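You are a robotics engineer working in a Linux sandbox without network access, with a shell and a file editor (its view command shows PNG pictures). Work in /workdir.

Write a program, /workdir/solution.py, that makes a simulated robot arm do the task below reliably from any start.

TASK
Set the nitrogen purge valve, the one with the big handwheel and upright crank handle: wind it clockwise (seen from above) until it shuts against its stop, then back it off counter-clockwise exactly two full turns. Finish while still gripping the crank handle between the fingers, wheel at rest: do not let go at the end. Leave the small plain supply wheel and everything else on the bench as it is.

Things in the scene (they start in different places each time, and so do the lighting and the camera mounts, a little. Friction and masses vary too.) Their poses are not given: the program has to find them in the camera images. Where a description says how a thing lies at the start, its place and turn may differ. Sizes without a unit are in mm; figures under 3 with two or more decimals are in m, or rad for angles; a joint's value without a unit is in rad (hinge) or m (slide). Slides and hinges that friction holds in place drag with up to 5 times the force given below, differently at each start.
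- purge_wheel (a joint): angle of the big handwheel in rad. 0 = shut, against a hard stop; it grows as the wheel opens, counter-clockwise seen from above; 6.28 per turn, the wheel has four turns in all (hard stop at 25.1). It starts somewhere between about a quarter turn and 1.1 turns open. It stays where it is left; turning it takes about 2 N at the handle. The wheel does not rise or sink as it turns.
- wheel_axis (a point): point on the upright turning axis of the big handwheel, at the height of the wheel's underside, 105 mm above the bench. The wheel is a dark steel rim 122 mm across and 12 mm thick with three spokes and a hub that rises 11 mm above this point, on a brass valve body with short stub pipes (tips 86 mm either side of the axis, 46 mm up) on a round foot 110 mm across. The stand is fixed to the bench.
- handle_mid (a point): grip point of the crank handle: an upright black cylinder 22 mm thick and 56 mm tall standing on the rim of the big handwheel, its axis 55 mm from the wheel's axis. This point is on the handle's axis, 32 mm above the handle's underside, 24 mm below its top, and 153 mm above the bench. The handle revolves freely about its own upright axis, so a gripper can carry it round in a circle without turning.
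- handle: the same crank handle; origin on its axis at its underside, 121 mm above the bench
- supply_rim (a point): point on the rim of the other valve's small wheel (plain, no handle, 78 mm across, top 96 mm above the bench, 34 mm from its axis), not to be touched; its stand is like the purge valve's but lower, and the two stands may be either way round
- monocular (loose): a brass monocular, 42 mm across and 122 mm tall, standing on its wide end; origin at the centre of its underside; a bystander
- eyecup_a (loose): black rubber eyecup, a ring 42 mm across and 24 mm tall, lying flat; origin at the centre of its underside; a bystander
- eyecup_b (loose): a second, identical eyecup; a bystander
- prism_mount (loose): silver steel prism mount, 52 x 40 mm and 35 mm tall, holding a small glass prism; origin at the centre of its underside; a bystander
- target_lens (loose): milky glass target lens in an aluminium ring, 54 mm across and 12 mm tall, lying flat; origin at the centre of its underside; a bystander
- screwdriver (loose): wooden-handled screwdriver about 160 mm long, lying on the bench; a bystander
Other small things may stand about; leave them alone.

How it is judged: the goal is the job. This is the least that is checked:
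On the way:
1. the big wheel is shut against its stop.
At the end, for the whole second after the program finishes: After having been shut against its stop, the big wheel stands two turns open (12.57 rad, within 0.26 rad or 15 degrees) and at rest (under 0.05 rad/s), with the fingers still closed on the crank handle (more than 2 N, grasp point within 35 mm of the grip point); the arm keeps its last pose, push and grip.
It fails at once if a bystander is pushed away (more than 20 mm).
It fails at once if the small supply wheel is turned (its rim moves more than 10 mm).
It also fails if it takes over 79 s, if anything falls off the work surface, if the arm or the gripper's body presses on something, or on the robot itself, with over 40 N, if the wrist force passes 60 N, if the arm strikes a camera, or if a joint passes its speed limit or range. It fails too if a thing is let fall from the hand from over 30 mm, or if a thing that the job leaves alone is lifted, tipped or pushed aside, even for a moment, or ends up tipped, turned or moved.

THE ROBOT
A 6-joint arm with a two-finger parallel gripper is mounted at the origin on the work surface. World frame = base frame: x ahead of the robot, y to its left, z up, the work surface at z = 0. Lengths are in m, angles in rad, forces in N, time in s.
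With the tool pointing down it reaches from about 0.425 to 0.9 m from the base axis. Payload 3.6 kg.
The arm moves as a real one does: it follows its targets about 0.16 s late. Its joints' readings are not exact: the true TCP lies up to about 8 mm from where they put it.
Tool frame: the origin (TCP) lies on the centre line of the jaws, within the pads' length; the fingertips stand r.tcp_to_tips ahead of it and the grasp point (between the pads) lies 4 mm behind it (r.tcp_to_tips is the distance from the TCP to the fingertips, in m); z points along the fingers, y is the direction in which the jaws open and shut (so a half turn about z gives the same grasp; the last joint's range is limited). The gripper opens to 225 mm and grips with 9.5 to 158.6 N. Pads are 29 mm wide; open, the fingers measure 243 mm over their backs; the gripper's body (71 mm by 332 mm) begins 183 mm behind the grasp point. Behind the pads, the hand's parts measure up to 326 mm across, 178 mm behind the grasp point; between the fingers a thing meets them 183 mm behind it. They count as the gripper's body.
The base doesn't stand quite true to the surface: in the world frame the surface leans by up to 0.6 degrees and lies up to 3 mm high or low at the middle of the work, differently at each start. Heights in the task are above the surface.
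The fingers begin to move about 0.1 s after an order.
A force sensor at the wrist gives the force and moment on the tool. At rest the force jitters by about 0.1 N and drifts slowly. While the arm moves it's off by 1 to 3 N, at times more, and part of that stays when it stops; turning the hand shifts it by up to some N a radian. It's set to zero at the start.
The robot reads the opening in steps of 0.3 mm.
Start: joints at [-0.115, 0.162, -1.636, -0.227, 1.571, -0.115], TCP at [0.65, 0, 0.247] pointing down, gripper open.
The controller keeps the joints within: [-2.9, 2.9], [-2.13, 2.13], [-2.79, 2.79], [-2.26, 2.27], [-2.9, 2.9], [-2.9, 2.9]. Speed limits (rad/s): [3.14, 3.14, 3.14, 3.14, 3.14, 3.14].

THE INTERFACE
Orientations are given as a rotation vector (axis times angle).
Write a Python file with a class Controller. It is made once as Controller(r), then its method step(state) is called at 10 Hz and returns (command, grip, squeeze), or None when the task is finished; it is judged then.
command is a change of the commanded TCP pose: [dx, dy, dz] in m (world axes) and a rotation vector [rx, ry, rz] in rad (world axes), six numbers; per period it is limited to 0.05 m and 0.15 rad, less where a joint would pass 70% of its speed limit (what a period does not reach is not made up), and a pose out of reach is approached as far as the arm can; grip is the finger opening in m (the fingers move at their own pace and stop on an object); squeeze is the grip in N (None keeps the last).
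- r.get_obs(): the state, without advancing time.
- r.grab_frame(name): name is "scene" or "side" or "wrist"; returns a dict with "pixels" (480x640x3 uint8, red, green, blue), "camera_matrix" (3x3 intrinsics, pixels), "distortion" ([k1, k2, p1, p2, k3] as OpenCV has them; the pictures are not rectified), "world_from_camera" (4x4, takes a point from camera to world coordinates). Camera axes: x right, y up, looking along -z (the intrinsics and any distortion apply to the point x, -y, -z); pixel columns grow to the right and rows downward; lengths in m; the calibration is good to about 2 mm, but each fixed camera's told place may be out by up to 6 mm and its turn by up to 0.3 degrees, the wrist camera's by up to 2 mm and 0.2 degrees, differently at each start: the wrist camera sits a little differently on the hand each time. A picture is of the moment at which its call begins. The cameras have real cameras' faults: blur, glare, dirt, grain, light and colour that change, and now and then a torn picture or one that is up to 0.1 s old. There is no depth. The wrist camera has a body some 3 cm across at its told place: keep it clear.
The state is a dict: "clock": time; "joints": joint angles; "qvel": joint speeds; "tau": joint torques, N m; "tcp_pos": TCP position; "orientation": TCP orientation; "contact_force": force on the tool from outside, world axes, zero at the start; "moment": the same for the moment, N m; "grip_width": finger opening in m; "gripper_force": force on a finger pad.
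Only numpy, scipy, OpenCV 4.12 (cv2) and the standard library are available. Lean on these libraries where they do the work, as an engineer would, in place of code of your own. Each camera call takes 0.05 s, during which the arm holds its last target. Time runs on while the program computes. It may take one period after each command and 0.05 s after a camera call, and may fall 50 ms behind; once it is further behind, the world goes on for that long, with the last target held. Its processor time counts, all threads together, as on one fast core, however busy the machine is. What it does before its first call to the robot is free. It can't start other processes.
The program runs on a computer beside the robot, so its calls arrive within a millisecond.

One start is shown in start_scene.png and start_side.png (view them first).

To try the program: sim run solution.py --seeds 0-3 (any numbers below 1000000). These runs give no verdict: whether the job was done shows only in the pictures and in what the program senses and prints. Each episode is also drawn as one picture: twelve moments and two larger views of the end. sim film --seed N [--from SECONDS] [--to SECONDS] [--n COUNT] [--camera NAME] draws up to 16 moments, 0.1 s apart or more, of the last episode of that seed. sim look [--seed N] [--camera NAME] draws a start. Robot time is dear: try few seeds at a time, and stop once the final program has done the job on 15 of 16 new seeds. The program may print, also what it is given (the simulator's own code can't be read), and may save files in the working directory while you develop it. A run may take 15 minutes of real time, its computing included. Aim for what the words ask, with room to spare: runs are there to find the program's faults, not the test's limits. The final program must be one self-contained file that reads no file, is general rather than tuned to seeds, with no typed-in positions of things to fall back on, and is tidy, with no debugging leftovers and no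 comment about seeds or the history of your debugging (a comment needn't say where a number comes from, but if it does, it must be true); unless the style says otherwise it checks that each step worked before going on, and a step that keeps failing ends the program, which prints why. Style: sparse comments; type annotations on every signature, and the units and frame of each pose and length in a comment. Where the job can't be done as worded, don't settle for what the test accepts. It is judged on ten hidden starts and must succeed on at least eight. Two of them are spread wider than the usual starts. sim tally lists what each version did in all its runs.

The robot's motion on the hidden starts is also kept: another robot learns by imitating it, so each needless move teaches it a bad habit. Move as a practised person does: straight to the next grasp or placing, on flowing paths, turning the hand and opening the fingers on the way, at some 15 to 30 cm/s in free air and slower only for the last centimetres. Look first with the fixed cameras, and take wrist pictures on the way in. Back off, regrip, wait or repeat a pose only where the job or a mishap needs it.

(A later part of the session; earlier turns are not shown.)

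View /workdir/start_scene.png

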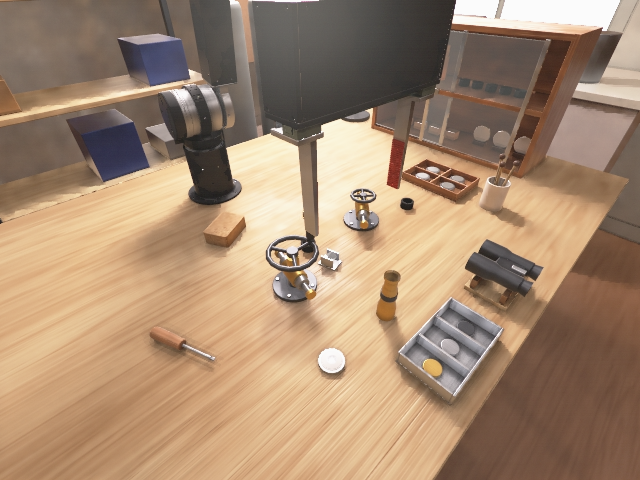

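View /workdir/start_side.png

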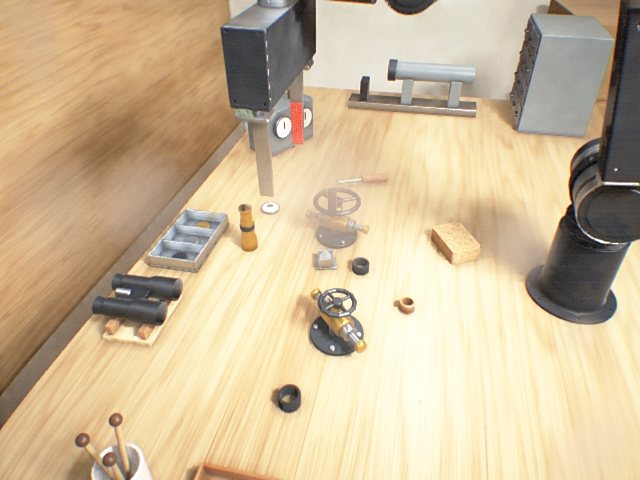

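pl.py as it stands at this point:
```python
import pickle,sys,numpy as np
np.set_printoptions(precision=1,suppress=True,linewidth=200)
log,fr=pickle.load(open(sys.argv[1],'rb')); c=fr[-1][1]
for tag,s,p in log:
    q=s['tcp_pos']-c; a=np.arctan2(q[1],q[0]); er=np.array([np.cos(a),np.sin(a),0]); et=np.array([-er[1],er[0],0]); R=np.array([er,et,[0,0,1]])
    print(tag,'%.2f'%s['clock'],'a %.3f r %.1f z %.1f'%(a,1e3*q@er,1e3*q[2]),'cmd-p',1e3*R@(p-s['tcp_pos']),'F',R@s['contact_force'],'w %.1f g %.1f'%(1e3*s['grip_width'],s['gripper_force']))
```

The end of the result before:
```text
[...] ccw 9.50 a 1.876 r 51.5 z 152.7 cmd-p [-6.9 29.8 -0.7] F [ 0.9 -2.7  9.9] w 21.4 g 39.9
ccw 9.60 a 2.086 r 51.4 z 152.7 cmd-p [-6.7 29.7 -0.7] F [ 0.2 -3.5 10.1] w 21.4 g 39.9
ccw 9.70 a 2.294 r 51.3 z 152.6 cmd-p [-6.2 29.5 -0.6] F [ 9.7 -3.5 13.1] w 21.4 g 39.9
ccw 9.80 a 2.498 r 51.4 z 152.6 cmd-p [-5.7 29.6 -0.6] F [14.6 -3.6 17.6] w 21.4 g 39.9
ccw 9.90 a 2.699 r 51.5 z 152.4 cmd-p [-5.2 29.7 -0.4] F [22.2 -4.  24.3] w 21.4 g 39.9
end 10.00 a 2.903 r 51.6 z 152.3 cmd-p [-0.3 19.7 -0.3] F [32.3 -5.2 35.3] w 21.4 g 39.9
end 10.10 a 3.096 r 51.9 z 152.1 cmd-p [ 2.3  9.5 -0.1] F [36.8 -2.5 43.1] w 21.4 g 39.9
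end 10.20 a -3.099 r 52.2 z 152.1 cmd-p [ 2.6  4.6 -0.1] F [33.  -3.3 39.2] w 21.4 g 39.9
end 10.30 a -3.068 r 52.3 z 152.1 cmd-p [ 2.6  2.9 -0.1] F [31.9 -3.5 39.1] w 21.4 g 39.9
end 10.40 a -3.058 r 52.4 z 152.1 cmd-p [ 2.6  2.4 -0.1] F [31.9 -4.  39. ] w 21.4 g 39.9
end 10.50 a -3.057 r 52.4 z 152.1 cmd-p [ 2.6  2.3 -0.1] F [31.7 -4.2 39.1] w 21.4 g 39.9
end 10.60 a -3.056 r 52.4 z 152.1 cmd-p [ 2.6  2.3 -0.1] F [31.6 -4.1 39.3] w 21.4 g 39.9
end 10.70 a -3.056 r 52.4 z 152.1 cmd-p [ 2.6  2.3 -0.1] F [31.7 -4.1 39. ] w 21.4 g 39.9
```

```bash
cd /workdir; python3 pl.py e/3551.pkl | tail -n +33
```

View /workdir/pics/film_18_1.png

```text
close 3.59 a 2.425 r 55.5 z 152.7 cmd-p [ 0.3  0.1 -0.7] F [ 0.2 -0.6  0.2] w 71.8 g 0.0
close 3.69 a 2.424 r 55.6 z 152.6 cmd-p [ 0.3  0.2 -0.6] F [ 0.1 -0.4  0.3] w 58.9 g 0.0
close 3.79 a 2.423 r 55.6 z 152.6 cmd-p [ 0.3  0.2 -0.6] F [ 0.2 -0.6  0.2] w 45.5 g 0.0
close 3.89 a 2.423 r 55.6 z 152.5 cmd-p [ 0.2  0.2 -0.5] F [ 0.  -0.5  0.3] w 31.7 g 0.0
close 3.99 a 2.434 r 55.1 z 152.6 cmd-p [ 0.7 -0.4 -0.6] F [-5.1  2.9 -3.5] w 21.4 g 40.0
close 4.09 a 2.434 r 55.1 z 152.6 cmd-p [ 0.7 -0.4 -0.6] F [-5.1  2.5 -3.9] w 21.4 g 40.0
close 4.19 a 2.434 r 55.1 z 152.6 cmd-p [ 0.7 -0.4 -0.6] F [-5.1  2.7 -3.9] w 21.4 g 40.0
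close 4.29 a 2.434 r 55.1 z 152.6 cmd-p [ 0.7 -0.4 -0.6] F [-5.1  2.6 -4. ] w 21.4 g 40.0
close 4.39 a 2.434 r 55.1 z 152.6 cmd-p [ 0.7 -0.4 -0.6] F [-5.2  2.7 -4. ] w 21.4 g 40.0
close 4.49 a 2.435 r 55.1 z 152.6 cmd-p [ 0.7 -0.4 -0.6] F [-5.1  2.6 -4. ] w 21.4 g 40.0
close 4.59 a 2.434 r 55.2 z 152.6 cmd-p [ 0.7 -0.4 -0.6] F [-5.2  2.6 -4.1] w 21.4 g 40.0
close 4.69 a 2.434 r 55.1 z 152.6 cmd-p [ 0.7 -0.4 -0.6] F [-5.1  2.8 -3.9] w 21.4 g 40.0
close 4.79 a 2.434 r 55.1 z 152.6 cmd-p [ 0.7 -0.4 -0.6] F [-5.1  2.6 -3.9] w 21.4 g 40.0
stiff 4.89 a 2.434 r 55.1 z 152.6 cmd-p [ 2.2 -0.4 -0.6] F [-5.   2.5 -3.9] w 21.4 g 40.0
stiff 5.14 a 2.434 r 55.1 z 152.6 cmd-p [ 2.2 -0.4 -0.6] F [-5.3  2.7 -3.9] w 21.4 g 40.0
stiff 5.24 a 2.434 r 55.2 z 152.5 cmd-p [ 2.2 -0.4 -0.5] F [-6.1  2.8  4.2] w 21.4 g 40.0
stiff 5.34 a 2.433 r 55.2 z 152.5 cmd-p [ 2.1 -0.3 -0.5] F [-7.4  4.9  6.1] w 21.4 g 40.0
stiff 5.44 a 2.433 r 55.2 z 152.5 cmd-p [ 2.1 -0.3 -0.5] F [-7.5  5.   6.7] w 21.4 g 40.0
stiff 5.54 a 2.433 r 55.2 z 152.5 cmd-p [ 2.1 -0.3 -0.5] F [-7.5  4.8  6.7] w 21.4 g 40.0
stiff 5.64 a 2.433 r 55.2 z 152.5 cmd-p [ 2.1 -0.3 -0.5] F [-7.5  4.9  6.4] w 21.4 g 40.0
stiff 5.74 a 2.433 r 55.2 z 152.5 cmd-p [-0.9 -0.4 -0.5] F [-7.4  5.   6.5] w 21.4 g 40.0
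stiff 5.84 a 2.433 r 55.2 z 152.5 cmd-p [-0.9 -0.4 -0.5] F [-7.7  5.   6.6] w 21.4 g 40.0
stiff 5.94 a 2.431 r 55.0 z 152.4 cmd-p [-0.7 -0.3 -0.4] F [ 1.   6.7 19.5] w 21.4 g 40.0
stiff 6.04 a 2.428 r 54.8 z 152.2 cmd-p [-0.5 -0.1 -0.2] F [ 7.5  6.8 28.9] w 21.4 g 40.0
stiff 6.14 a 2.428 r 54.8 z 152.2 cmd-p [-0.5 -0.1 -0.2] F [ 8.5  6.8 29.9] w 21.4 g 40.0
stiff 6.24 a 2.428 r 54.8 z 152.2 cmd-p [-0.5 -0.1 -0.2] F [ 8.4  6.8 29.8] w 21.4 g 40.0
stiff 6.34 a 2.428 r 54.8 z 152.2 cmd-p [-0.5 -0.1 -0.2] F [ 8.7  6.7 29.9] w 21.4 g 40.0
stiff 6.44 a 2.428 r 54.8 z 152.2 cmd-p [ 1.1 -0.1 -0.2] F [ 8.5  6.7 29.8] w 21.4 g 40.0
stiff 6.54 a 2.428 r 54.8 z 152.2 cmd-p [ 1.  -0.1 -0.2] F [ 8.7  6.9 29.8] w 21.4 g 40.0
stiff 6.64 a 2.428 r 54.8 z 152.2 cmd-p [ 1.  -0.1 -0.2] F [ 8.6  6.9 29.9] w 21.4 g 40.0
stiff 6.74 a 2.428 r 54.8 z 152.2 cmd-p [ 1.  -0.1 -0.2] F [ 8.6  6.8 29.9] w 21.4 g 40.0
stiff 6.84 a 2.428 r 54.8 z 152.2 cmd-p [ 1.  -0.1 -0.2] F [ 8.7  7.  29.8] w 21.4 g 40.0
stiff 6.94 a 2.428 r 54.8 z 152.2 cmd-p [ 1.  -0.1 -0.2] F [ 8.6  6.6 29.8] w 21.4 g 40.0
stiff 7.04 a 2.428 r 54.8 z 152.2 cmd-p [ 1.  -0.1 -0.2] F [ 8.6  6.8 29.8] w 21.4 g 40.0
cw 7.14 a 2.428 r 54.8 z 152.2 cmd-p [ 1.3 -2.8 -0.2] F [ 8.5  6.8 29.8] w 21.4 g 40.0
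cw 7.24 a 2.427 r 54.9 z 152.2 cmd-p [ 1.4 -5.5 -0.2] F [ 6.9  7.3 28.9] w 21.4 g 40.0
cw 7.34 a 2.407 r 55.2 z 152.3 cmd-p [ 0.7 -7.1 -0.3] F [-6.8  6.4 18.8] w 21.4 g 40.0
cw 7.44 a 2.375 r 55.3 z 152.2 cmd-p [ 0.4 -8.1 -0.2] F [-7.5  7.2 25.9] w 21.4 g 40.0
cw 7.54 a 2.330 r 55.3 z 152.2 cmd-p [ 0.3 -8.3 -0.2] F [-7.3  7.3 26.5] w 21.4 g 40.0
cw 7.64 a 2.281 r 55.2 z 152.2 cmd-p [ 0.2 -8.3 -0.2] F [-5.7  7.2 28.3] w 21.4 g 40.0
cw 7.74 a 2.231 r 55.2 z 152.1 cmd-p [ 0.2 -8.3 -0.1] F [-4.   7.1 30.5] w 21.4 g 40.0
cw 7.84 a 2.181 r 55.1 z 152.1 cmd-p [ 0.3 -8.2 -0.1] F [-2.1  7.  31.3] w 21.4 g 40.0
cw 7.94 a 2.131 r 55.1 z 152.1 cmd-p [ 0.4 -8.2 -0.1] F [-2.2  6.9 32. ] w 21.4 g 40.0
cw 8.04 a 2.080 r 55.1 z 152.1 cmd-p [ 0.4 -8.1 -0.1] F [-1.8  7.2 31.8] w 21.4 g 40.0
cw 8.14 a 2.031 r 55.1 z 152.0 cmd-p [ 0.5 -8.1 -0. ] F [-1.9  6.8 32.2] w 21.4 g 40.0
cw 8.24 a 1.981 r 55.1 z 152.0 cmd-p [ 0.5 -8.1 -0. ] F [-1.8  7.2 31.9] w 21.4 g 40.0
cw 8.34 a 1.932 r 55.0 z 152.0 cmd-p [ 0.5 -8.   0. ] F [-2.5  6.9 32. ] w 21.4 g 40.0
cw 8.44 a 1.882 r 55.0 z 152.0 cmd-p [ 0.5 -8.   0. ] F [-2.1  7.1 31.9] w 21.4 g 40.0
cw 8.54 a 1.833 r 55.0 z 152.0 cmd-p [ 0.6 -8.   0. ] F [-2.  7. 32.] w 21.4 g 40.0
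cw 8.64 a 1.783 r 55.0 z 151.9 cmd-p [ 0.6 -8.   0.1] F [-2.1  7.2 32.3] w 21.4 g 40.0
cw 8.74 a 1.734 r 55.0 z 151.9 cmd-p [ 0.6 -8.   0.1] F [-2.4  6.9 32.2] w 21.4 g 40.0
cw 8.84 a 1.684 r 54.9 z 151.9 cmd-p [ 0.6 -7.9  0.1] F [-2.4  6.9 32.6] w 21.4 g 40.0
cw 8.94 a 1.634 r 54.9 z 151.9 cmd-p [ 0.6 -7.9  0.1] F [-2.1  7.3 32.3] w 21.4 g 40.0
cw 9.04 a 1.585 r 54.9 z 151.8 cmd-p [ 0.6 -7.9  0.2] F [-2.   6.9 32.2] w 21.4 g 40.0
cw 9.14 a 1.536 r 54.9 z 151.8 cmd-p [ 0.7 -7.9  0.2] F [-1.7  6.8 32.7] w 21.4 g 40.0
cw 9.24 a 1.486 r 54.9 z 151.8 cmd-p [ 0.7 -7.9  0.2] F [-1.5  6.9 32.6] w 21.4 g 40.0
cw 9.34 a 1.436 r 54.8 z 151.8 cmd-p [ 0.7 -7.8  0.2] F [-1.8  7.2 32.4] w 21.4 g 40.0
cw 9.44 a 1.387 r 54.8 z 151.8 cmd-p [ 0.7 -7.8  0.2] F [-1.6  7.2 32.5] w 21.4 g 40.0
cw 9.54 a 1.338 r 54.8 z 151.7 cmd-p [ 0.7 -7.8  0.3] F [-1.6  7.  32.2] w 21.4 g 40.0
cw 9.64 a 1.289 r 54.9 z 151.7 cmd-p [ 0.5 -7.8  0.3] F [-4.8  6.9 32.2] w 21.4 g 40.0
stop 9.74 a 1.241 r 55.0 z 151.7 cmd-p [ 0.7 -5.2  0.3] F [-10.    6.8  33.2] w 21.4 g 40.0
stop 9.84 a 1.197 r 55.1 z 151.7 cmd-p [ 0.8 -2.7  0.3] F [-12.3   6.4  33.3] w 21.4 g 40.0
stop 9.94 a 1.178 r 55.1 z 151.6 cmd-p [ 0.9 -1.6  0.4] F [-12.9   6.8  33.2] w 21.4 g 40.0
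stop 10.04 a 1.173 r 55.1 z 151.6 cmd-p [ 0.8 -1.4  0.4] F [-13.2   6.7  33.3] w 21.4 g 40.0
stop 10.14 a 1.172 r 55.1 z 151.6 cmd-p [ 0.8 -1.3  0.4] F [-13.3   6.9  33.2] w 21.4 g 40.0
ccw 10.24 a 1.172 r 55.1 z 151.6 cmd-p [0.5 0.4 0.4] F [-13.1   6.9  33.3] w 21.4 g 40.0
ccw 10.49 a 1.172 r 55.1 z 151.6 cmd-p [-0.1  3.6  0.4] F [-13.3   7.   33.1] w 21.4 g 40.0
ccw 10.59 a 1.172 r 55.1 z 151.6 cmd-p [-1.1  8.5  0.4] F [-13.2   7.   33.1] w 21.4 g 40.0
ccw 10.69 a 1.181 r 55.0 z 151.9 cmd-p [-2.7 14.5  0.1] F [-11.7  -9.4  15.5] w 21.4 g 40.0
ccw 10.79 a 1.244 r 54.7 z 151.9 cmd-p [-4.  19.   0.1] F [-0.4 -8.1 13.5] w 21.4 g 40.0
ccw 10.89 a 1.346 r 54.8 z 152.0 cmd-p [-5.8 23.1 -0. ] F [-0.7 -8.1 10.6] w 21.4 g 40.0
ccw 10.99 a 1.475 r 54.8 z 152.1 cmd-p [-7.8 26.6 -0.1] F [-0.7 -8.5  6.5] w 21.4 g 40.0
ccw 11.09 a 1.626 r 54.8 z 152.2 cmd-p [-9.1 29.1 -0.2] F [ 1.6 -8.2  2.5] w 21.4 g 40.0
ccw 11.19 a 1.804 r 54.7 z 152.3 cmd-p [-9.7 30.2 -0.3] F [ 5.5 -7.8  5.8] w 21.4 g 40.0
ccw 11.29 a 1.988 r 54.7 z 152.3 cmd-p [-9.8 31.1 -0.3] F [ 9.8 -8.2  9.5] w 21.4 g 40.0
ccw 11.39 a 2.170 r 54.5 z 152.3 cmd-p [-9.8 32.  -0.3] F [16.  -8.3 15.8] w 21.4 g 40.1
end 11.49 a 2.349 r 54.2 z 152.3 cmd-p [-4.5 23.5 -0.3] F [27.3 -8.3 27.8] w 21.4 g 40.1
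end 11.59 a 2.523 r 53.9 z 152.2 cmd-p [-0.9 14.6 -0.2] F [39.5 -5.7 42.7] w 21.4 g 40.1
end 11.69 a 2.606 r 53.9 z 152.2 cmd-p [ 0.2 10.1 -0.2] F [38.5 -6.7 43. ] w 21.4 g 40.1
end 11.79 a 2.630 r 53.9 z 152.2 cmd-p [ 0.4  8.8 -0.2] F [37.9 -7.5 43.3] w 21.4 g 40.1
end 11.89 a 2.635 r 53.9 z 152.2 cmd-p [ 0.4  8.5 -0.2] F [37.8 -7.6 43.5] w 21.4 g 40.1
end 11.99 a 2.637 r 53.9 z 152.2 cmd-p [ 0.5  8.4 -0.2] F [37.5 -7.5 43.7] w 21.4 g 40.1
end 12.09 a 2.637 r 53.9 z 152.2 cmd-p [ 0.5  8.4 -0.2] F [37.8 -7.6 43.6] w 21.4 g 40.1
end 12.19 a 2.637 r 53.9 z 152.2 cmd-p [ 0.5  8.4 -0.2] F [37.9 -7.6 43.6] w 21.4 g 40.1
```

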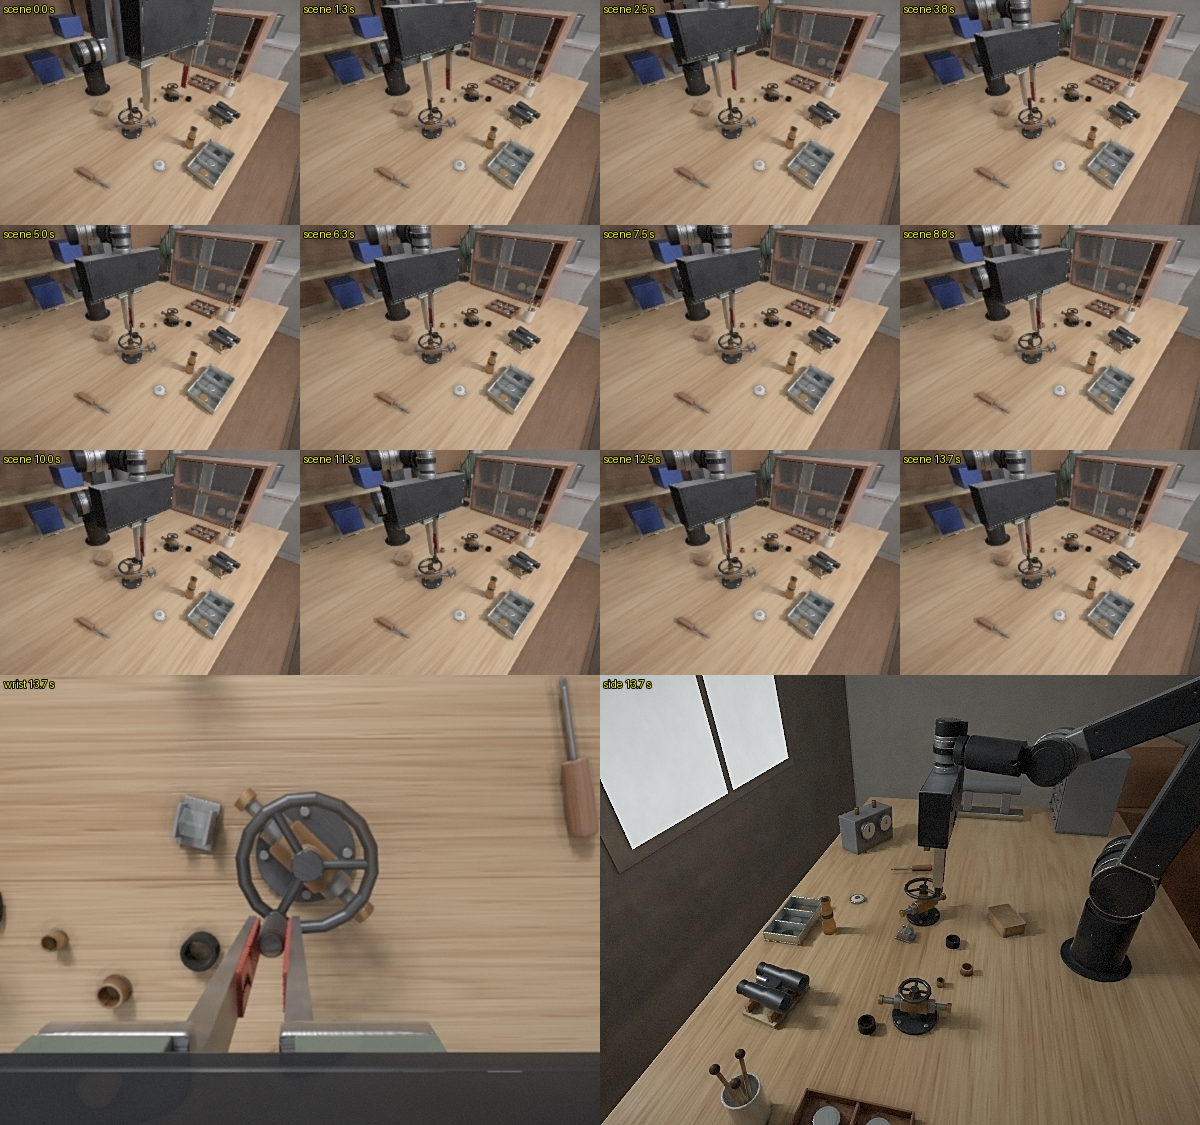

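```bash
cd /workdir; cat > pl2.py <<'E'
import pickle,sys,numpy as np
from scipy.spatial.transform import Rotation as R
np.set_printoptions(precision=1,suppress=True,linewidth=220)
log,fr=pickle.load(open(sys.argv[1],'rb')); c=fr[-1][1]
R0=R.from_rotvec(log[0][1]['orientation']); q0=log[36][1]['joints']
for tag,s,p in log[33:]:
    print(tag,'%.2f'%s['clock'],'e',1e3*(p-s['tcp_pos']),'rot',1e3*(R.from_rotvec(s['orientation'])*R0.inv()).as_rotvec(),'F',s['contact_force'],'M',s['moment'],'q',1e3*(s['joints']-q0),'tau',s['tau'])
E
python3 pl2.py e/3551.pkl | awk 'NR%2'; python3 pl2.py e/3549.pkl | awk 'NR%2'
```

```text
close 3.69 e [-0.3  0.1 -0.6] rot [-0.2 -1.1  0.5] F [0.2 0.3 0.3] M [ 0. -0. -0.] q [-0.1 -0.2  0.   0.5  1.9 -0.4] tau [ 12.9   0.6  22.  -18.1   0.1   1.9]
close 3.89 e [-0.3  0.  -0.5] rot [-0.1 -1.   0.3] F [0.3 0.4 0.3] M [ 0. -0.  0.] q [ 0.   0.  -0.   0.5  1.9 -0.1] tau [ 13.    0.7  22.  -18.2   0.1   1.9]
close 4.09 e [-0.3  0.8 -0.6] rot [-2.1 -0.9  0.1] F [ 2.3 -5.2 -3.9] M [-1.7 -0.8 -0. ] q [ 0.  0. -0. -0. -0.  0.] tau [ 13.    0.6  22.1 -17.3   1.1   1.9]
close 4.29 e [-0.3  0.8 -0.6] rot [-2.1 -0.9  0.1] F [ 2.2 -5.3 -4. ] M [-1.7 -0.8 -0. ] q [ 0.  0. -0. -0.  0.  0.] tau [ 13.    0.7  22.  -17.3   1.    1.8]
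close 4.49 e [-0.2  0.8 -0.6] rot [-2.1 -0.9  0.2] F [ 2.2 -5.3 -4. ] M [-1.7 -0.8  0. ] q [ 0.  0. -0. -0. -0.  0.] tau [ 13.    0.7  22.  -17.3   1.    1.9]
close 4.69 e [-0.3  0.8 -0.6] rot [-2.1 -0.9  0.1] F [ 2.1 -5.4 -3.9] M [-1.7 -0.8  0. ] q [ 0.  0. -0. -0. -0.  0.] tau [ 13.    0.7  22.  -17.3   1.    1.7]
stiff 4.89 e [-1.4  1.7 -0.6] rot [-2.1 -0.9  0.2] F [ 2.2 -5.2 -3.9] M [-1.7 -0.8  0. ] q [ 0.  0.  0.  0. -0.  0.] tau [ 13.    0.7  22.1 -17.3   1.    2. ]
stiff 5.24 e [-1.4  1.7 -0.5] rot [-2.2 -1.   0.2] F [ 2.8 -6.1  4.2] M [-2.1 -1.1  0. ] q [ 0.1 -0.  -0.5 -0.6 -0.   0. ] tau [ 16.3 -20.2  17.7 -15.2   1.1   2.1]
stiff 5.44 e [-1.4  1.6 -0.5] rot [-2.3 -1.1 -0.8] F [ 2.5 -8.7  6.7] M [-3.  -0.9 -0. ] q [ 0.3 -0.  -0.7 -1.  -0.2  1.2] tau [ 17.2 -21.3  16.4 -14.5   1.1   1.8]
stiff 5.64 e [-1.4  1.6 -0.5] rot [-2.4 -1.1 -0.8] F [ 2.5 -8.6  6.4] M [-3.  -0.9 -0. ] q [ 0.3 -0.  -0.7 -1.  -0.2  1.2] tau [ 17.1 -21.2  16.4 -14.5   1.    1.9]
stiff 5.84 e [ 0.9 -0.3 -0.5] rot [-2.4 -1.1 -0.8] F [ 2.5 -8.8  6.6] M [-3.  -0.9 -0. ] q [ 0.3 -0.  -0.7 -1.  -0.2  1.3] tau [ 12.7  -5.8  21.1 -15.1   1.1   1.7]
stiff 6.04 e [ 0.5 -0.2 -0.2] rot [-2.2 -1.4 -0.7] F [-10.1  -0.2  28.9] M [-0.   3.4 -0. ] q [ 0.4  1.4 -0.7 -2.6  0.1  1.3] tau [  5.6  11.6  32.5 -14.5   1.1   0.9]
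stiff 6.24 e [ 0.4 -0.2 -0.2] rot [-2.2 -1.4 -0.7] F [-10.8   0.4  29.8] M [ 0.2  3.7 -0. ] q [ 0.4  1.5 -0.7 -2.7  0.1  1.2] tau [  5.9  12.1  33.1 -14.6   1.1   0.8]
stiff 6.44 e [-0.8  0.7 -0.2] rot [-2.2 -1.5 -0.7] F [-10.8   0.5  29.8] M [ 0.2  3.7 -0. ] q [ 0.4  1.5 -0.6 -2.7  0.1  1.3] tau [  5.9  12.1  33.  -14.6   1.    0.8]
stiff 6.64 e [-0.7  0.7 -0.2] rot [-2.2 -1.4 -0.7] F [-11.    0.5  29.9] M [ 0.2  3.7 -0. ] q [ 0.4  1.5 -0.6 -2.7  0.1  1.3] tau [ 11.6  -8.7  26.  -13.6   1.1   1.1]
stiff 6.84 e [-0.7  0.7 -0.2] rot [-2.2 -1.4 -0.7] F [-11.1   0.4  29.8] M [ 0.2  3.7 -0. ] q [ 0.4  1.5 -0.7 -2.7  0.1  1.3] tau [ 11.6  -9.9  24.7 -13.2   1.    1.3]
stiff 7.04 e [-0.7  0.7 -0.2] rot [-2.2 -1.4 -0.7] F [-10.9   0.5  29.8] M [ 0.2  3.7 -0.1] q [ 0.4  1.5 -0.6 -2.7  0.1  1.3] tau [ 11.5  -9.9  24.6 -13.2   1.1   1.4]
cw 7.24 e [ 2.5  5.  -0.2] rot [-2.2 -1.4 -0.5] F [-10.   -1.   28.9] M [-0.2  3.3 -0. ] q [ 0.6  1.5 -0.7 -2.7  0.   1.2] tau [ 15.2  -1.9  27.  -13.5   1.1   1.8]
cw 7.44 e [ 5.3  6.1 -0.2] rot [-4.1 -2.6 -0.8] F [  0.4 -10.4  25.9] M [-3.7 -0.4 -0. ] q [ 7.7  4.4  0.1 -6.3 -1.4  8.7] tau [18.4 13.  38.5 -9.9  1.8  1.9]
cw 7.64 e [ 6.2  5.6 -0.2] rot [-4.1 -2.4 -1. ] F [-1.8 -9.  28.3] M [-3.1  0.5 -0. ] q [17.3 13.7  7.  -8.6 -1.6 18.4] tau [ 17.8  12.7  38.6 -10.6   1.9   1.8]
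cw 7.84 e [ 6.6  5.  -0.1] rot [-4.  -2.1 -0.7] F [-4.5 -5.7 31.3] M [-2.1  1.4 -0. ] q [ 26.4  24.8  15.5 -10.8  -1.5  27.3] tau [ 16.4  13.   38.7 -11.1   1.9   1.8]
cw 8.04 e [ 6.9  4.3 -0.1] rot [-3.9 -2.  -0.5] F [-5.4 -5.1 31.8] M [-1.7  1.7 -0. ] q [ 34.8  36.5  24.6 -13.3  -1.4  35.5] tau [ 16.   12.8  38.9 -11.4   1.9   1.9]
cw 8.24 e [ 7.2  3.7 -0. ] rot [-3.8 -1.8 -0.4] F [-5.8 -4.5 31.9] M [-1.6  1.8 -0. ] q [ 42.1  48.9  34.4 -15.7  -1.4  42.7] tau [ 15.9  12.2  39.3 -11.6   1.8   1.9]
cw 8.44 e [7.5 3.  0. ] rot [-3.7 -1.7 -0.4] F [-6.1 -4.2 31.9] M [-1.5  2.  -0. ] q [ 48.4  61.8  44.8 -18.   -1.4  49. ] tau [ 15.6  11.7  39.4 -11.8   1.9   1.8]
cw 8.64 e [7.7 2.2 0.1] rot [-3.7 -1.6 -0.3] F [-6.6 -3.6 32.3] M [-1.2  2.1 -0. ] q [ 53.6  75.1  55.8 -20.1  -1.4  54.1] tau [ 15.4  11.   39.7 -11.9   1.9   1.9]
cw 8.84 e [7.8 1.5 0.1] rot [-3.6 -1.4 -0.3] F [-6.6 -3.2 32.6] M [-1.   2.2 -0. ] q [ 57.6  88.6  67.3 -22.   -1.3  58.1] tau [ 14.9  10.3  39.9 -12.1   1.9   1.9]
cw 9.04 e [7.9 0.8 0.2] rot [-3.5 -1.2 -0.2] F [-6.8 -2.1 32.2] M [-0.7  2.3 -0. ] q [ 60.5 102.3  79.1 -23.7  -1.3  60.9] tau [ 14.5   9.7  40.1 -12.3   1.9   1.8]
cw 9.24 e [7.9 0.  0.2] rot [-3.4 -1.1 -0.1] F [-7.  -0.9 32.6] M [-0.3  2.4 -0. ] q [ 62.4 115.9  91.1 -25.1  -1.3  62.6] tau [ 14.    9.   40.3 -12.5   1.9   1.8]
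cw 9.44 e [ 7.8 -0.7  0.2] rot [-3.4 -1.   0. ] F [-7.4 -0.2 32.5] M [-0.   2.4 -0. ] q [ 63.2 129.3 103.3 -26.2  -1.2  63.3] tau [ 13.4   8.3  40.5 -12.6   1.8   1.9]
cw 9.64 e [ 7.7 -1.7  0.3] rot [-3.4 -0.8  0.1] F [-8.  -2.6 32.2] M [-0.8  2.7 -0. ] q [ 63.2 142.4 115.4 -27.1  -1.3  63.3] tau [ 10.    7.5  40.8 -12.8   1.8   1.6]
stop 9.84 e [ 2.8 -0.2  0.3] rot [-4.3 -0.4 -0. ] F [-10.4  -9.1  33.3] M [-3.2  3.7 -0.1] q [ 63.1 154.6 126.9 -27.6  -2.3  63.3] tau [  2.8   5.3  40.3 -13.    2.3   1. ]
stop 10.04 e [1.6 0.2 0.4] rot [-4.8 -0.2  0. ] F [-11.3  -9.6  33.3] M [-3.3  3.9 -0.1] q [ 63.2 157.8 129.9 -27.6  -2.8  63.3] tau [  2.9   6.5  40.7 -13.    2.5   0.9]
ccw 10.24 e [-0.2  0.6  0.4] rot [-4.8 -0.2 -0. ] F [-11.4  -9.4  33.3] M [-3.3  3.9 -0.1] q [ 63.1 158.  130.1 -27.6  -2.8  63.3] tau [  3.    6.6  40.7 -13.1   2.6   0.8]
ccw 10.59 e [-8.3  2.3  0.4] rot [-4.8 -0.1 -0. ] F [-11.6  -9.5  33.1] M [-3.3  3.9 -0.1] q [ 63.1 158.  130.1 -27.6  -2.8  63.3] tau [  2.3 -36.   22.9 -12.8   2.4   0.8]
ccw 10.79 e [-19.3   2.3   0.1] rot [-4.5 -1.1  0.1] F [ 7.6 -3.  13.5] M [-0.9 -2.5  0. ] q [ 63.2 147.6 120.5 -27.7  -2.3  63.3] tau [ -0.7 -56.8   9.8 -10.8   2.5   0.7]
ccw 10.99 e [-27.3  -5.2  -0.1] rot [-3.5 -3.1 -1.1] F [ 8.4 -1.5  6.5] M [-0.3 -2.7  0. ] q [ 62.1 115.7  90.4 -27.6  -0.9  63.3] tau [-13.6 -58.6  12.9  -4.9   1.5  -1.1]
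ccw 11.19 e [-27.2 -16.4  -0.3] rot [ 0.8 -5.6 -2.5] F [6.4 7.2 5.8] M [ 2.5 -2.3  0.1] q [ 47.9  69.3  49.8 -23.4   3.9  50.6] tau [-18.4 -54.8  15.6  -1.7  -1.3  -2. ]
ccw 11.39 e [-20.9 -26.1  -0.3] rot [ 6.3 -6.6 -1.4] F [-2.2 17.9 15.8] M [6.4 0.8 0.1] q [ 17.6  23.8  14.1 -12.9   9.6  19.1] tau [-23.7 -46.3  16.9  -3.5  -4.4  -2. ]
end 11.59 e [ -7.8 -12.4  -0.2] rot [10.4 -6.5 -0.1] F [-28.9  27.6  42.7] M [10.2  9.5  0.2] q [-22.   -6.4  -7.7  -2.9  13.7 -21.8] tau [-23.  -32.8  18.8  -7.7  -6.   -1.7]
end 11.79 e [-4.7 -7.5 -0.2] rot [10.2 -6.5 -0.6] F [-29.4  25.1  43.3] M [ 9.  10.2  0.1] q [-34.  -12.9 -12.1  -0.8  13.5 -33.3] tau [-23.  -34.8  18.5  -7.7  -6.1  -1.8]
end 11.99 e [-4.5 -7.2 -0.2] rot [10.2 -6.5 -0.5] F [-29.2  24.7  43.7] M [ 8.9 10.2  0.2] q [-34.9 -13.3 -12.4  -0.7  13.5 -34.2] tau [-23.1 -35.   18.5  -7.7  -6.2  -1.8]
end 12.19 e [-4.5 -7.2 -0.2] rot [10.2 -6.5 -0.5] F [-29.5  25.   43.6] M [ 8.9 10.2  0.1] q [-34.9 -13.3 -12.4  -0.7  13.5 -34.2] tau [-23.3 -35.1  18.4  -7.6  -6.1  -1.8]
close 3.70 e [-0.4  0.  -0.6] rot [-0.1 -1.3 -0.4] F [-0.2  0.5  0.3] M [ 0.  0. -0.] q [ 0.1 -0.1  0.  -0.  -0.   0.3] tau [-13.1 -12.2  21.6 -18.   -0.2  -1.8]
close 3.90 e [-0.3  0.  -0.6] rot [-0.1 -1.1 -0.2] F [-0.2  0.3  0.2] M [ 0.  0. -0.] q [ 0.  -0.  -0.   0.  -0.   0.1] tau [-13.2 -12.1  21.5 -17.8  -0.2  -1.9]
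close 4.10 e [-0.3  0.1 -0.5] rot [-0.  -1.1 -0.2] F [-0.8  0.8  0.8] M [ 0.3  0.2 -0. ] q [-0. -0. -0.  0.  0. -0.] tau [-13.1 -12.   21.6 -17.7  -0.3  -1.8]
close 4.30 e [-0.3  0.1 -0.5] rot [-0.  -1.1 -0.1] F [-0.7  0.9  0.9] M [ 0.3  0.2 -0. ] q [-0.  -0.  -0.   0.   0.  -0.1] tau [-13.  -12.1  21.6 -17.6  -0.3  -1.9]
close 4.50 e [-0.3  0.1 -0.5] rot [-0.  -1.1 -0.2] F [-0.6  0.9  0.9] M [ 0.3  0.2 -0. ] q [-0.  -0.  -0.   0.  -0.  -0.1] tau [-13.1 -12.2  21.5 -17.6  -0.2  -1.8]
close 4.70 e [-0.3  0.  -0.5] rot [-0.  -1.1 -0.1] F [-0.8  1.   0.9] M [ 0.3  0.2 -0. ] q [-0.  -0.  -0.   0.   0.  -0.1] tau [-12.9 -12.1  21.6 -17.4  -0.4  -1.8]
stiff 4.90 e [ 1.2 -0.  -0.5] rot [-0.  -1.1 -0.1] F [-0.6  0.9  0.7] M [ 0.3  0.2 -0. ] q [-0.  -0.  -0.   0.   0.  -0.1] tau [-13.  -12.1  21.6 -17.3  -0.2  -1.9]
stiff 5.25 e [ 0.9 -0.  -0.2] rot [-0.1 -1.  -0.1] F [-9.  -0.4 23.6] M [-0.  3. -0.] q [-0.   1.   0.1 -0.9 -0.  -0.1] tau [-14.3  -1.8  31.7 -15.6  -0.2  -1.9]
stiff 5.45 e [ 0.8 -0.1 -0.2] rot [-0.1 -1.1 -0.1] F [-11.5  -0.2  28.4] M [-0.1  3.9 -0. ] q [-0.   1.3  0.1 -1.1 -0.  -0.1] tau [-14.4   0.8  33.3 -15.4  -0.2  -1.9]
stiff 5.65 e [ 0.8 -0.1 -0.2] rot [-0.1 -1.1 -0.1] F [-11.7  -0.2  28.5] M [-0.1  3.9 -0. ] q [-0.   1.3  0.1 -1.1 -0.  -0.1] tau [-14.4   0.8  33.4 -15.4  -0.3  -2. ]
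stiff 5.85 e [-2.2  0.1 -0.2] rot [-0.1 -1.1 -0.1] F [-11.5  -0.3  28.3] M [-0.2  3.9 -0. ] q [-0.   1.3  0.1 -1.1 -0.  -0.1] tau [-13.2 -14.5  26.9 -15.5  -0.3  -2. ]
stiff 6.05 e [-2.2  0.1 -0.2] rot [-0.1 -1.1 -0.1] F [-11.6  -0.4  28.4] M [-0.1  3.9 -0. ] q [-0.   1.3  0.1 -1.1 -0.  -0.1] tau [-11.3 -42.5  11.  -15.6  -0.3  -1.7]
stiff 6.25 e [-2.2  0.1 -0.2] rot [-0.1 -1.1 -0.1] F [-11.6  -0.2  28.4] M [-0.2  3.9 -0. ] q [-0.   1.3  0.1 -1.1 -0.  -0.1] tau [-11.4 -42.4  10.3 -15.7  -0.3  -1.7]
stiff 6.45 e [-0.7  0.  -0.2] rot [-0.1 -1.1 -0.1] F [-11.6  -0.2  28.3] M [-0.2  3.9 -0. ] q [-0.   1.3  0.1 -1.1 -0.  -0.1] tau [-11.4 -42.3  10.2 -15.7  -0.2  -1.7]
stiff 6.65 e [-0.7  0.  -0.2] rot [-0.1 -1.1 -0.1] F [-11.6  -0.3  28.2] M [-0.2  3.9 -0. ] q [-0.   1.3  0.1 -1.1 -0.  -0.1] tau [-13.  -21.9  20.1 -15.6  -0.1  -1.8]
stiff 6.85 e [-0.7  0.  -0.2] rot [-0.1 -1.1 -0.1] F [-11.4  -0.3  28.4] M [-0.1  3.9 -0. ] q [-0.   1.3  0.1 -1.1 -0.  -0.1] tau [-13.  -20.8  21.8 -15.5  -0.3  -1.8]
stiff 7.05 e [-0.7  0.  -0.2] rot [-0.1 -1.1 -0.1] F [-11.5  -0.4  28.4] M [-0.1  3.9 -0. ] q [-0.   1.3  0.1 -1.2 -0.  -0.1] tau [-12.9 -20.8  21.8 -15.6  -0.3  -1.9]
cw 7.25 e [-2.  -5.3 -0.2] rot [ 0.1 -1.1 -0.3] F [-12.    1.9  28.2] M [ 0.6  4.1 -0. ] q [-0.2  1.3  0.1 -1.1  0.1 -0.1] tau [-16.1 -26.6  19.3 -15.6  -0.3  -2.2]
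stop 7.45 e [-2.1 -2.1  0. ] rot [ 0.2 -0.6  1. ] F [-22.8   4.7  43.7] M [ 1.7  7.9 -0. ] q [-6.2  0.5 -1.1 -1.1  0.2 -7.4] tau [-17.9 -44.2  11.4 -15.8  -0.3  -1.9]
stop 7.65 e [-1.9 -0.9  0. ] rot [ 0.2 -0.6  1.2] F [-21.2   5.3  43.2] M [ 1.9  7.4 -0.1] q [-8.4 -0.5 -2.1 -1.1  0.3 -9.7] tau [-18.5 -44.4  10.9 -15.8  -0.2  -1.8]
ccw 7.85 e [-2.3  0.9  0. ] rot [ 0.2 -0.6  1.2] F [-21.2   5.4  43. ] M [ 1.9  7.3 -0. ] q [-8.5 -0.5 -2.2 -1.1  0.3 -9.9] tau [-18.6 -44.5  10.8 -15.9  -0.2  -1.9]
ccw 8.20 e [-3.1  9.3  0. ] rot [ 0.2 -0.6  1.2] F [-21.    5.4  43. ] M [ 1.9  7.3 -0. ] q [-8.5 -0.5 -2.1 -1.1  0.3 -9.9] tau [  6.9 -43.6  11.1 -15.9  -0.3  -0.5]
ccw 8.40 e [-5.5 19.5 -0.3] rot [-0.2 -2.2  3.5] F [ 2.  -3.7 19.5] M [-1.1 -0.8 -0. ] q [-0.  -0.4 -2.1 -2.8 -0.2 -3.8] tau [ 16.2 -30.6  17.4 -12.5  -0.3   1.9]
ccw 8.60 e [-11.7  25.4  -0.9] rot [ 0.3 -4.8  2.4] F [ 34.6   1.9 -17.3] M [  1.  -11.9   0.1] q [23.3 -0.3 -2.2 -5.6 -0.  20.7] tau [ 17.2 -26.9  20.4  -8.7  -0.2   2. ]
ccw 8.80 e [-22.2  21.7  -0.4] rot [ 0.1 -3.9  2.9] F [ 0.5 -3.6 23.2] M [-1.4  0.1 -0. ] q [57.2 -1.8 -4.5 -5.5 -0.2 54.1] tau [ 15.8 -56.8   8.9  -9.1  -0.3   2. ]
ccw 9.00 e [-29.4  12.8  -0.5] rot [-0.3 -4.   2.9] F [ 4.9  0.7 20.5] M [ 0.3 -1.7  0. ] q [ 89.1 -23.  -25.7  -5.6  -0.7  86.1] tau [ 13.2 -56.2   7.5  -9.    0.    1.9]
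ccw 9.20 e [-31.3   1.5  -0.7] rot [ 1.8 -4.5  3.8] F [ 5.7  8.2 13.5] M [ 2.9 -1.9  0. ] q [111.9 -61.6 -63.4  -5.6   1.2 107.9] tau [  9.3 -56.7   9.4  -5.8  -0.8   1.8]
ccw 9.40 e [-29.5  -9.9  -0.8] rot [ 4.3 -5.7  4.2] F [ 1.4 11.4 10.4] M [ 3.9 -0.6  0.1] q [ 120.5 -110.6 -109.2   -3.9    3.4  116.1] tau [  7.1 -55.9  13.2  -0.9  -2.2   1.8]
ccw 9.60 e [-22.5 -20.5  -0.7] rot [ 3.3 -5.3 -0.4] F [ 2.9  1.9 10.1] M [ 0.6 -0.8  0. ] q [ 115.7 -164.9 -154.3    5.9    2.5  116. ] tau [-15.5 -52.2  14.4  -1.4  -1.6  -2.4]
ccw 9.80 e [-13.1 -27.1  -0.6] rot [ 4.9 -4.1  1.1] F [-9.5 11.6 17.6] M [3.9 3.2 0.1] q [  90.5 -215.7 -192.7   19.3    4.4   89.2] tau [-21.6 -45.   16.2  -3.1  -2.7  -2.1]
end 10.00 e [ -4.4 -19.2  -0.3] rot [ 7.  -2.5  1.9] F [-30.2  12.7  35.3] M [ 4.1 10.3  0.1] q [  50.3 -253.5 -218.9   32.4    6.9   48.2] tau [-24.5 -35.5  18.2  -6.4  -3.8  -2. ]
end 10.20 e [-2.4 -4.7 -0.1] rot [ 6.4 -2.1  1.2] F [-33.1   1.9  39.2] M [ 0.7 11.4  0. ] q [  18.7 -269.1 -229.2   38.4    6.4   17.3] tau [-16.8 -33.9  18.8  -7.3  -3.7  -1.8]
end 10.40 e [-2.4 -2.6 -0.1] rot [ 5.2 -2.2  0.9] F [-32.1   1.4  39. ] M [ 0.3 11.1 -0. ] q [  15.  -270.4 -230.1   38.8    5.2   13.9] tau [-17.3 -34.8  18.5  -7.2  -3.1  -1.9]
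end 10.60 e [-2.4 -2.5 -0.1] rot [ 5.2 -2.2  0.9] F [-31.8   1.4  39.3] M [ 0.3 11.1 -0. ] q [  14.8 -270.5 -230.2   38.8    5.1   13.6] tau [-17.4 -34.9  18.5  -7.1  -3.1  -1.8]
```

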